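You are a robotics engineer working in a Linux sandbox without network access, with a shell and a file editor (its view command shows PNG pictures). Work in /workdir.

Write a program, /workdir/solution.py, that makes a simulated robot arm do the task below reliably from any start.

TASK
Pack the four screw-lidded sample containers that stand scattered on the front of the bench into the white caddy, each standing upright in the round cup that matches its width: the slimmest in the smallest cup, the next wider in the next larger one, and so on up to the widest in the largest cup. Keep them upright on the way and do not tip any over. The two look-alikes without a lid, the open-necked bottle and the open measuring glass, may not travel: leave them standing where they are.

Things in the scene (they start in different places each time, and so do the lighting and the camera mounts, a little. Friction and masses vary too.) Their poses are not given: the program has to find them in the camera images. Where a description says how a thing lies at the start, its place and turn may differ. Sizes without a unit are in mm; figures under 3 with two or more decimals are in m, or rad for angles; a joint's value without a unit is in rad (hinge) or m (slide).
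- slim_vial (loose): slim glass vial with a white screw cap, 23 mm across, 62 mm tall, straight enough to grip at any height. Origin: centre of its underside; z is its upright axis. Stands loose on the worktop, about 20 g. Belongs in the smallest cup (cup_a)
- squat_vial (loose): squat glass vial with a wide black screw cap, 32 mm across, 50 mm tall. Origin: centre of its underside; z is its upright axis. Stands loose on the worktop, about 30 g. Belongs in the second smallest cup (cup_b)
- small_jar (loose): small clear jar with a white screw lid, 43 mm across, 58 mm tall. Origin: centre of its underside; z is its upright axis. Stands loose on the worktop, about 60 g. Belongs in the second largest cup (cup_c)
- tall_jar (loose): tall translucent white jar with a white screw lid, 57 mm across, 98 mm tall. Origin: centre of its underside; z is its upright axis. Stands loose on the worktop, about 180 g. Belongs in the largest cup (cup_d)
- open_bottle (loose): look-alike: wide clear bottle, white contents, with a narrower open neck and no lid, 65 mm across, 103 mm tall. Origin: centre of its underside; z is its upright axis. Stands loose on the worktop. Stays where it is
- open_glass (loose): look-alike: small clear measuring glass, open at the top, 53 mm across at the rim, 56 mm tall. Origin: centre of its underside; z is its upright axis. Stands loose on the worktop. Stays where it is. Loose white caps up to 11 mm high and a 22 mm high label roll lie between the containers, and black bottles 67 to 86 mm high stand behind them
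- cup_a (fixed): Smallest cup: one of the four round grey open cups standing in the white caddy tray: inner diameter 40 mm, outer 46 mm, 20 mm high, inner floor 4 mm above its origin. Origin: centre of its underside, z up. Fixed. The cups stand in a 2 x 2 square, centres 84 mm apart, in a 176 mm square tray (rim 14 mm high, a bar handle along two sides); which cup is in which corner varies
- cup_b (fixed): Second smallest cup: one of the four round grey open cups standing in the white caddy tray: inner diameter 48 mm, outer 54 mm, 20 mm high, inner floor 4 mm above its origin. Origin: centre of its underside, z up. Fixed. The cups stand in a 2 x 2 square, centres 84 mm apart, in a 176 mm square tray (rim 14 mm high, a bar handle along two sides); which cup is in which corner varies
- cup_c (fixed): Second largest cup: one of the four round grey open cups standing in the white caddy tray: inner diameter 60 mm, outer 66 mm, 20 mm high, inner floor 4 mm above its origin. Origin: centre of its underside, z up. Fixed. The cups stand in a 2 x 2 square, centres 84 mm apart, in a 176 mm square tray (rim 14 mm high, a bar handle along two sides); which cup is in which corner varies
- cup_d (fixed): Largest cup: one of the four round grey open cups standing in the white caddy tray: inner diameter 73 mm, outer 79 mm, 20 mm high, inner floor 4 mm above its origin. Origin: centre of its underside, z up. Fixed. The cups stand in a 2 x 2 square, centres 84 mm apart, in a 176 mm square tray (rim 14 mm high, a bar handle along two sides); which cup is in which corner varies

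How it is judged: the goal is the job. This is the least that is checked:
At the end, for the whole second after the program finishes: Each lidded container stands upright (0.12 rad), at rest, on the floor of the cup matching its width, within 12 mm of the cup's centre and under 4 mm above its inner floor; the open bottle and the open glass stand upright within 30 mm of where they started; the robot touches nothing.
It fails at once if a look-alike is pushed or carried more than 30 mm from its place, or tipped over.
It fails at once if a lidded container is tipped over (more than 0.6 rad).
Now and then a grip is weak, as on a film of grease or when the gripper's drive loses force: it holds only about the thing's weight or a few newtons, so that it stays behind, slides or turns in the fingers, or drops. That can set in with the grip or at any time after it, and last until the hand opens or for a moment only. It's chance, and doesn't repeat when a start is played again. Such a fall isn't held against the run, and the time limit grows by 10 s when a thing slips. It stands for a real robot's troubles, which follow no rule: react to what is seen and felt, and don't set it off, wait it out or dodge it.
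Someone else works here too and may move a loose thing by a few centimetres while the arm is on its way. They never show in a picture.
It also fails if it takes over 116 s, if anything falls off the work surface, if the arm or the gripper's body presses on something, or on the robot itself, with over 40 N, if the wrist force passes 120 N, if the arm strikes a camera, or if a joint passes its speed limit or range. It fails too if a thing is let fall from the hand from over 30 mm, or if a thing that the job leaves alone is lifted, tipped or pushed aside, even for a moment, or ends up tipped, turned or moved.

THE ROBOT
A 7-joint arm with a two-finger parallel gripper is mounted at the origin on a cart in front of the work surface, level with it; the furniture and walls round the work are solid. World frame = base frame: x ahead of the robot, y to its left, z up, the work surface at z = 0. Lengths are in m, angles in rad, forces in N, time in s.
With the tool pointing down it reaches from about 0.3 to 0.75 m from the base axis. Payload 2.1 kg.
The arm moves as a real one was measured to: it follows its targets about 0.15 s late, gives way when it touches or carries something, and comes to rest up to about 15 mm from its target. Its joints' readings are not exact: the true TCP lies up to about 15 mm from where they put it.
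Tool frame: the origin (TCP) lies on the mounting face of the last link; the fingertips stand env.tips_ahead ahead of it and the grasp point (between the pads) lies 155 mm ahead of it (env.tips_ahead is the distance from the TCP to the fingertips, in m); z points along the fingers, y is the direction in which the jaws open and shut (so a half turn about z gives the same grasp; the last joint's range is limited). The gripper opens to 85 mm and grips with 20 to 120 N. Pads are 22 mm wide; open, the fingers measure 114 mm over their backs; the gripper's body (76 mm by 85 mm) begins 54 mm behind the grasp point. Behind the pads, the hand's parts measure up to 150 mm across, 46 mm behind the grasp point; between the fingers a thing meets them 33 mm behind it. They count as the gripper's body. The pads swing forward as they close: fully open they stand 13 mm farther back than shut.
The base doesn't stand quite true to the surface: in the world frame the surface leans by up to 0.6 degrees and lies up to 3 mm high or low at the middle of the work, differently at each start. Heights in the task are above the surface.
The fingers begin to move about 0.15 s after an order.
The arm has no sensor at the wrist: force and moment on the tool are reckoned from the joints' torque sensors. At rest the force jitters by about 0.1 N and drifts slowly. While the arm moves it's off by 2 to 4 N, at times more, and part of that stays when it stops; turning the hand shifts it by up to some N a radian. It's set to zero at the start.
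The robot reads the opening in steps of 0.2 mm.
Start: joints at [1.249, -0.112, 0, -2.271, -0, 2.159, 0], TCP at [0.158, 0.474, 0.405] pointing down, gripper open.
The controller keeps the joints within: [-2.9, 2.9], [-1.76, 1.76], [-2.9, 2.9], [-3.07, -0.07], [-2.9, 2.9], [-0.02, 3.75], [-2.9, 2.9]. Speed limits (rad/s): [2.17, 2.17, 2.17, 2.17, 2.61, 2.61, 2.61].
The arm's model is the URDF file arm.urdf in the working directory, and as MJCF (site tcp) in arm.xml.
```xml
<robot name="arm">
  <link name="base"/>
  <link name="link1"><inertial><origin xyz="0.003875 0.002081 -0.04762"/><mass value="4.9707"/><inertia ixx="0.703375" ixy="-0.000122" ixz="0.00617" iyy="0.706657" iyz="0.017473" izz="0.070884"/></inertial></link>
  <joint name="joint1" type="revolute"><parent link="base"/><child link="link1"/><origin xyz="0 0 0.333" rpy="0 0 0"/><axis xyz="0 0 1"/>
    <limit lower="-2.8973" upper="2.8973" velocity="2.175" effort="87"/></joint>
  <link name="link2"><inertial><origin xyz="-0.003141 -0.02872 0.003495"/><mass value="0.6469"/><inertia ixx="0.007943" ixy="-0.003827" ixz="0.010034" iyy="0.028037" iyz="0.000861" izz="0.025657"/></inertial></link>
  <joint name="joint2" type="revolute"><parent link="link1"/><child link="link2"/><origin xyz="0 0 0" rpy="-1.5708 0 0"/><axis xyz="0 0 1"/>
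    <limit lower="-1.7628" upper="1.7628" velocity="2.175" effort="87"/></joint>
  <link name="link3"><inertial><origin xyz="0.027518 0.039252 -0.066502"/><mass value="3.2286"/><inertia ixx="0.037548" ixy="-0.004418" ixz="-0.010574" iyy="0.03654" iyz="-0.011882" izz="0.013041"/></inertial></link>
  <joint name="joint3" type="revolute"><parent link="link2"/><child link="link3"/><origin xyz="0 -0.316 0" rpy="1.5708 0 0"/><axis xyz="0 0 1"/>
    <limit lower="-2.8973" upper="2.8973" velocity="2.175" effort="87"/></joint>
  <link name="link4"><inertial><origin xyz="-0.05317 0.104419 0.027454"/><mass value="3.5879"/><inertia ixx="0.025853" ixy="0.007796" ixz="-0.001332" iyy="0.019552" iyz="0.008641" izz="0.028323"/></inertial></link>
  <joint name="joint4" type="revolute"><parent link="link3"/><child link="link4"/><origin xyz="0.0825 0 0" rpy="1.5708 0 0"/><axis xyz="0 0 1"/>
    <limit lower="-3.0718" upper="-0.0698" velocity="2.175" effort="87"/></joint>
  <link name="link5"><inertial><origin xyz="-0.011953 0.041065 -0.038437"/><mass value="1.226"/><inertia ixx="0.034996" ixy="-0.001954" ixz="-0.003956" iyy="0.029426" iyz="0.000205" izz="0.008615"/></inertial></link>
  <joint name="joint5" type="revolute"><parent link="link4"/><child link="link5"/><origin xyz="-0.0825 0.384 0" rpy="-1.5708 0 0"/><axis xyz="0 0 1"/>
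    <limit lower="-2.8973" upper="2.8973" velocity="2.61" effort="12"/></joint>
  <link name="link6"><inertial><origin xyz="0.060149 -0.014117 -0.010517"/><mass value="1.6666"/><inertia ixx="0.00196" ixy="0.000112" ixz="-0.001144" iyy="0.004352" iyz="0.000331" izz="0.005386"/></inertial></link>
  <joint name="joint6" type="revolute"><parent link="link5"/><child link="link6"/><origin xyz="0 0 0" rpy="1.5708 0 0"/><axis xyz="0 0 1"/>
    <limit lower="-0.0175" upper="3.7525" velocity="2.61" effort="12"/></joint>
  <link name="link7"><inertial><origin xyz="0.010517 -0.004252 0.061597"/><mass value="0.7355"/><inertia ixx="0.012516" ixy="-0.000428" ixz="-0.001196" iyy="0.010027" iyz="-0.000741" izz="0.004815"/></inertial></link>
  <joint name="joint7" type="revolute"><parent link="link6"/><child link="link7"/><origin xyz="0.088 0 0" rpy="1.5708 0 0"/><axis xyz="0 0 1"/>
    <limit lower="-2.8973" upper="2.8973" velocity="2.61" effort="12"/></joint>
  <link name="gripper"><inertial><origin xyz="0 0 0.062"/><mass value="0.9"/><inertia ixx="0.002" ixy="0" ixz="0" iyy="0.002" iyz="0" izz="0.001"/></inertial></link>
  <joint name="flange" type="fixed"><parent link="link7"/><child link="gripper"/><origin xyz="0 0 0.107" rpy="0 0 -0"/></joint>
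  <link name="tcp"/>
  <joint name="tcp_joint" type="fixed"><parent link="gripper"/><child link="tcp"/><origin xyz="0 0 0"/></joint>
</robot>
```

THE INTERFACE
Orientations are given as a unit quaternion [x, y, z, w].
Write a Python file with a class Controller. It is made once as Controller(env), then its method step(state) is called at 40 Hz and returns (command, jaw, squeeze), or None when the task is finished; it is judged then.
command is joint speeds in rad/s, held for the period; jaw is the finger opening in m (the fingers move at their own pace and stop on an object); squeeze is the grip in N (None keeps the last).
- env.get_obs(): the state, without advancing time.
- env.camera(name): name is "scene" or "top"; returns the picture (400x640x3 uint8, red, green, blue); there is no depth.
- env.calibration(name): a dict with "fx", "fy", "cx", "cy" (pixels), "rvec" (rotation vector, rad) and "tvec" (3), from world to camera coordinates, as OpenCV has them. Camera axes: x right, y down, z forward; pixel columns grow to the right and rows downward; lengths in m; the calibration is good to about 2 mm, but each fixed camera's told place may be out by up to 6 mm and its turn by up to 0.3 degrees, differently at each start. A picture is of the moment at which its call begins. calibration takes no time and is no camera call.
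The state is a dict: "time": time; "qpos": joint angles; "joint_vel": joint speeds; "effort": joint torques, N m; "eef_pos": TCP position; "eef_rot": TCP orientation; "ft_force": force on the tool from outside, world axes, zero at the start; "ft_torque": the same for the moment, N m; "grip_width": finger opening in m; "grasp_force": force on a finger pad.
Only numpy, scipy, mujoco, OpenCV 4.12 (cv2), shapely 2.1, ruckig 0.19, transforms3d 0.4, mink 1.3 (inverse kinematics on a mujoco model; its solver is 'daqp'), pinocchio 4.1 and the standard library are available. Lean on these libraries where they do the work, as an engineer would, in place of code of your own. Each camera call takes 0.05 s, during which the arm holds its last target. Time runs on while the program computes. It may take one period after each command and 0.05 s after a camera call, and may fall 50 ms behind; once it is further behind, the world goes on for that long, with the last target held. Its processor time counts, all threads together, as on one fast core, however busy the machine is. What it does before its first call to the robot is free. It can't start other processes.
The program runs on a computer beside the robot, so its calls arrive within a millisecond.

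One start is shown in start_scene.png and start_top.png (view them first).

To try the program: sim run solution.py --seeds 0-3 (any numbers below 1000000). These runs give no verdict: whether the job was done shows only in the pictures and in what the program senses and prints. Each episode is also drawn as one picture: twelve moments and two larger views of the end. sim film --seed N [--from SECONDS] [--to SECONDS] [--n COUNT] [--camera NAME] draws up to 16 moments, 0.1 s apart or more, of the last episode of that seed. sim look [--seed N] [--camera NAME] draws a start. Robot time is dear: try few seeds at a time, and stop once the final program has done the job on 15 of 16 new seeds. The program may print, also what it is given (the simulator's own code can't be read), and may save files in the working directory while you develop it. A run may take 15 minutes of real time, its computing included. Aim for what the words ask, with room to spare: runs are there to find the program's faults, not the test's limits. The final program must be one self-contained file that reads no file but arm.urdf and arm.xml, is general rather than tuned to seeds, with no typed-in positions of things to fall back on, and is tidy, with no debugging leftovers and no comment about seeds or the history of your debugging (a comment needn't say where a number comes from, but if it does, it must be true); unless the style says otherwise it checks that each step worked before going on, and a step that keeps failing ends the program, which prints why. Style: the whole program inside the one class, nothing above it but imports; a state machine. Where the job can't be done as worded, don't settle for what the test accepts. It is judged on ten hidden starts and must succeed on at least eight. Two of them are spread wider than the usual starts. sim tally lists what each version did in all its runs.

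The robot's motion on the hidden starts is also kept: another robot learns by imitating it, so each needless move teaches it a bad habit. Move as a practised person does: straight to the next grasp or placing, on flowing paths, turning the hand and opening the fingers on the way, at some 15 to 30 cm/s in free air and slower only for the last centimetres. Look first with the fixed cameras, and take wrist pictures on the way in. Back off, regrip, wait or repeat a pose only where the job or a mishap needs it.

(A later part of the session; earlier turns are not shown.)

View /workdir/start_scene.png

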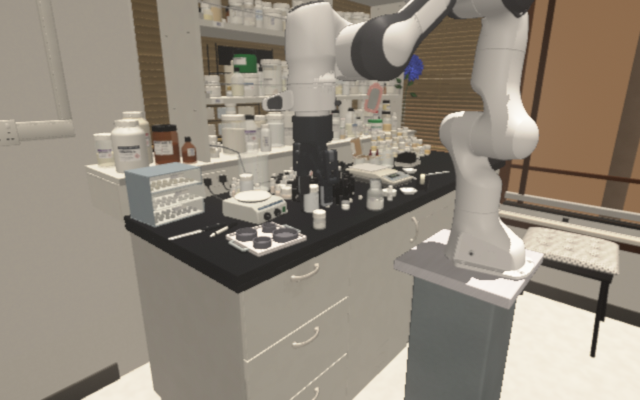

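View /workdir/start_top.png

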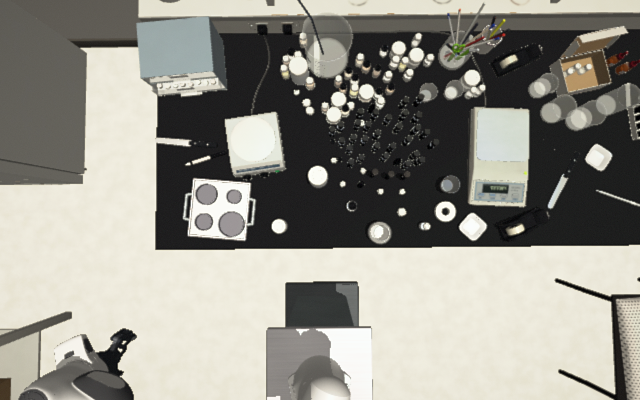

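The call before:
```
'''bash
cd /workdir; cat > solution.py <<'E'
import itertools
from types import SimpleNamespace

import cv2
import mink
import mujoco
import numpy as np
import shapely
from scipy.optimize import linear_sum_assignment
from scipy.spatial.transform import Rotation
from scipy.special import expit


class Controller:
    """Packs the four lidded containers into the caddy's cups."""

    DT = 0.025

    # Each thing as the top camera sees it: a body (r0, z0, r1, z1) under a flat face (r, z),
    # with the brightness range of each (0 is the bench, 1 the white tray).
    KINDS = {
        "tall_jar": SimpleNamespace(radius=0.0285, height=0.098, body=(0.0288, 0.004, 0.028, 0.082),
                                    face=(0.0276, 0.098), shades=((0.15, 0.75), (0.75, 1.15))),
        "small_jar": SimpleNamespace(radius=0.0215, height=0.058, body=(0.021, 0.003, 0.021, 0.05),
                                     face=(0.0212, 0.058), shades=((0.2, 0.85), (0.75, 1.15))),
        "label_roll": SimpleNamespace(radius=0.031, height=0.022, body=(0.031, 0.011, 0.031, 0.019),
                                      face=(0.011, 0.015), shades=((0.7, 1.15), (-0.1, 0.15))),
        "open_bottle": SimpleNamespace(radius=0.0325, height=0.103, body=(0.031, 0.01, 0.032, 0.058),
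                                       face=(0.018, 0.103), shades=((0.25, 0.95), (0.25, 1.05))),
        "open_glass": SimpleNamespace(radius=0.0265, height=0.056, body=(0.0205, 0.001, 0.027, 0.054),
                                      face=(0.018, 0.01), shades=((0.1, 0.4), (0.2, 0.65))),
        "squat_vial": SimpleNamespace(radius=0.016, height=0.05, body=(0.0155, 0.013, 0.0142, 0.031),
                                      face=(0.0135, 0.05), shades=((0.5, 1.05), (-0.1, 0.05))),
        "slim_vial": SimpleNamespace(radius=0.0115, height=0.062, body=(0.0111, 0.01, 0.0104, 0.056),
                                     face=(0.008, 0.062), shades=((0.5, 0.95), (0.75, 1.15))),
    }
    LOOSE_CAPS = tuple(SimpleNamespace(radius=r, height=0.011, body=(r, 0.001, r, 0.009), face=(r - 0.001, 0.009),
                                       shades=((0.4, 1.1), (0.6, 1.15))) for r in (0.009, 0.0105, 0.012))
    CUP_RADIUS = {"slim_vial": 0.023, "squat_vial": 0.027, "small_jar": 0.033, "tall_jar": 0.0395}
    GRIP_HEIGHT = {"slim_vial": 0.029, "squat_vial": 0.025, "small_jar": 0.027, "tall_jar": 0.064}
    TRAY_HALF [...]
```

View /tmp/a.png

View /tmp/b.png

```text
Traceback (most recent call last):
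  File "/workdir/off.py", line 20, in <module>
    print(seed,c.miss,round(c.t,2),' | '.join(n[:7]+' '+' '.join(f'{r[0]:.2f}' for r in v[:2]) for n,v in c.debug.items()))
                                                                                                          ^^^^^^^
AttributeError: 'C' object has no attribute 'debug'
```

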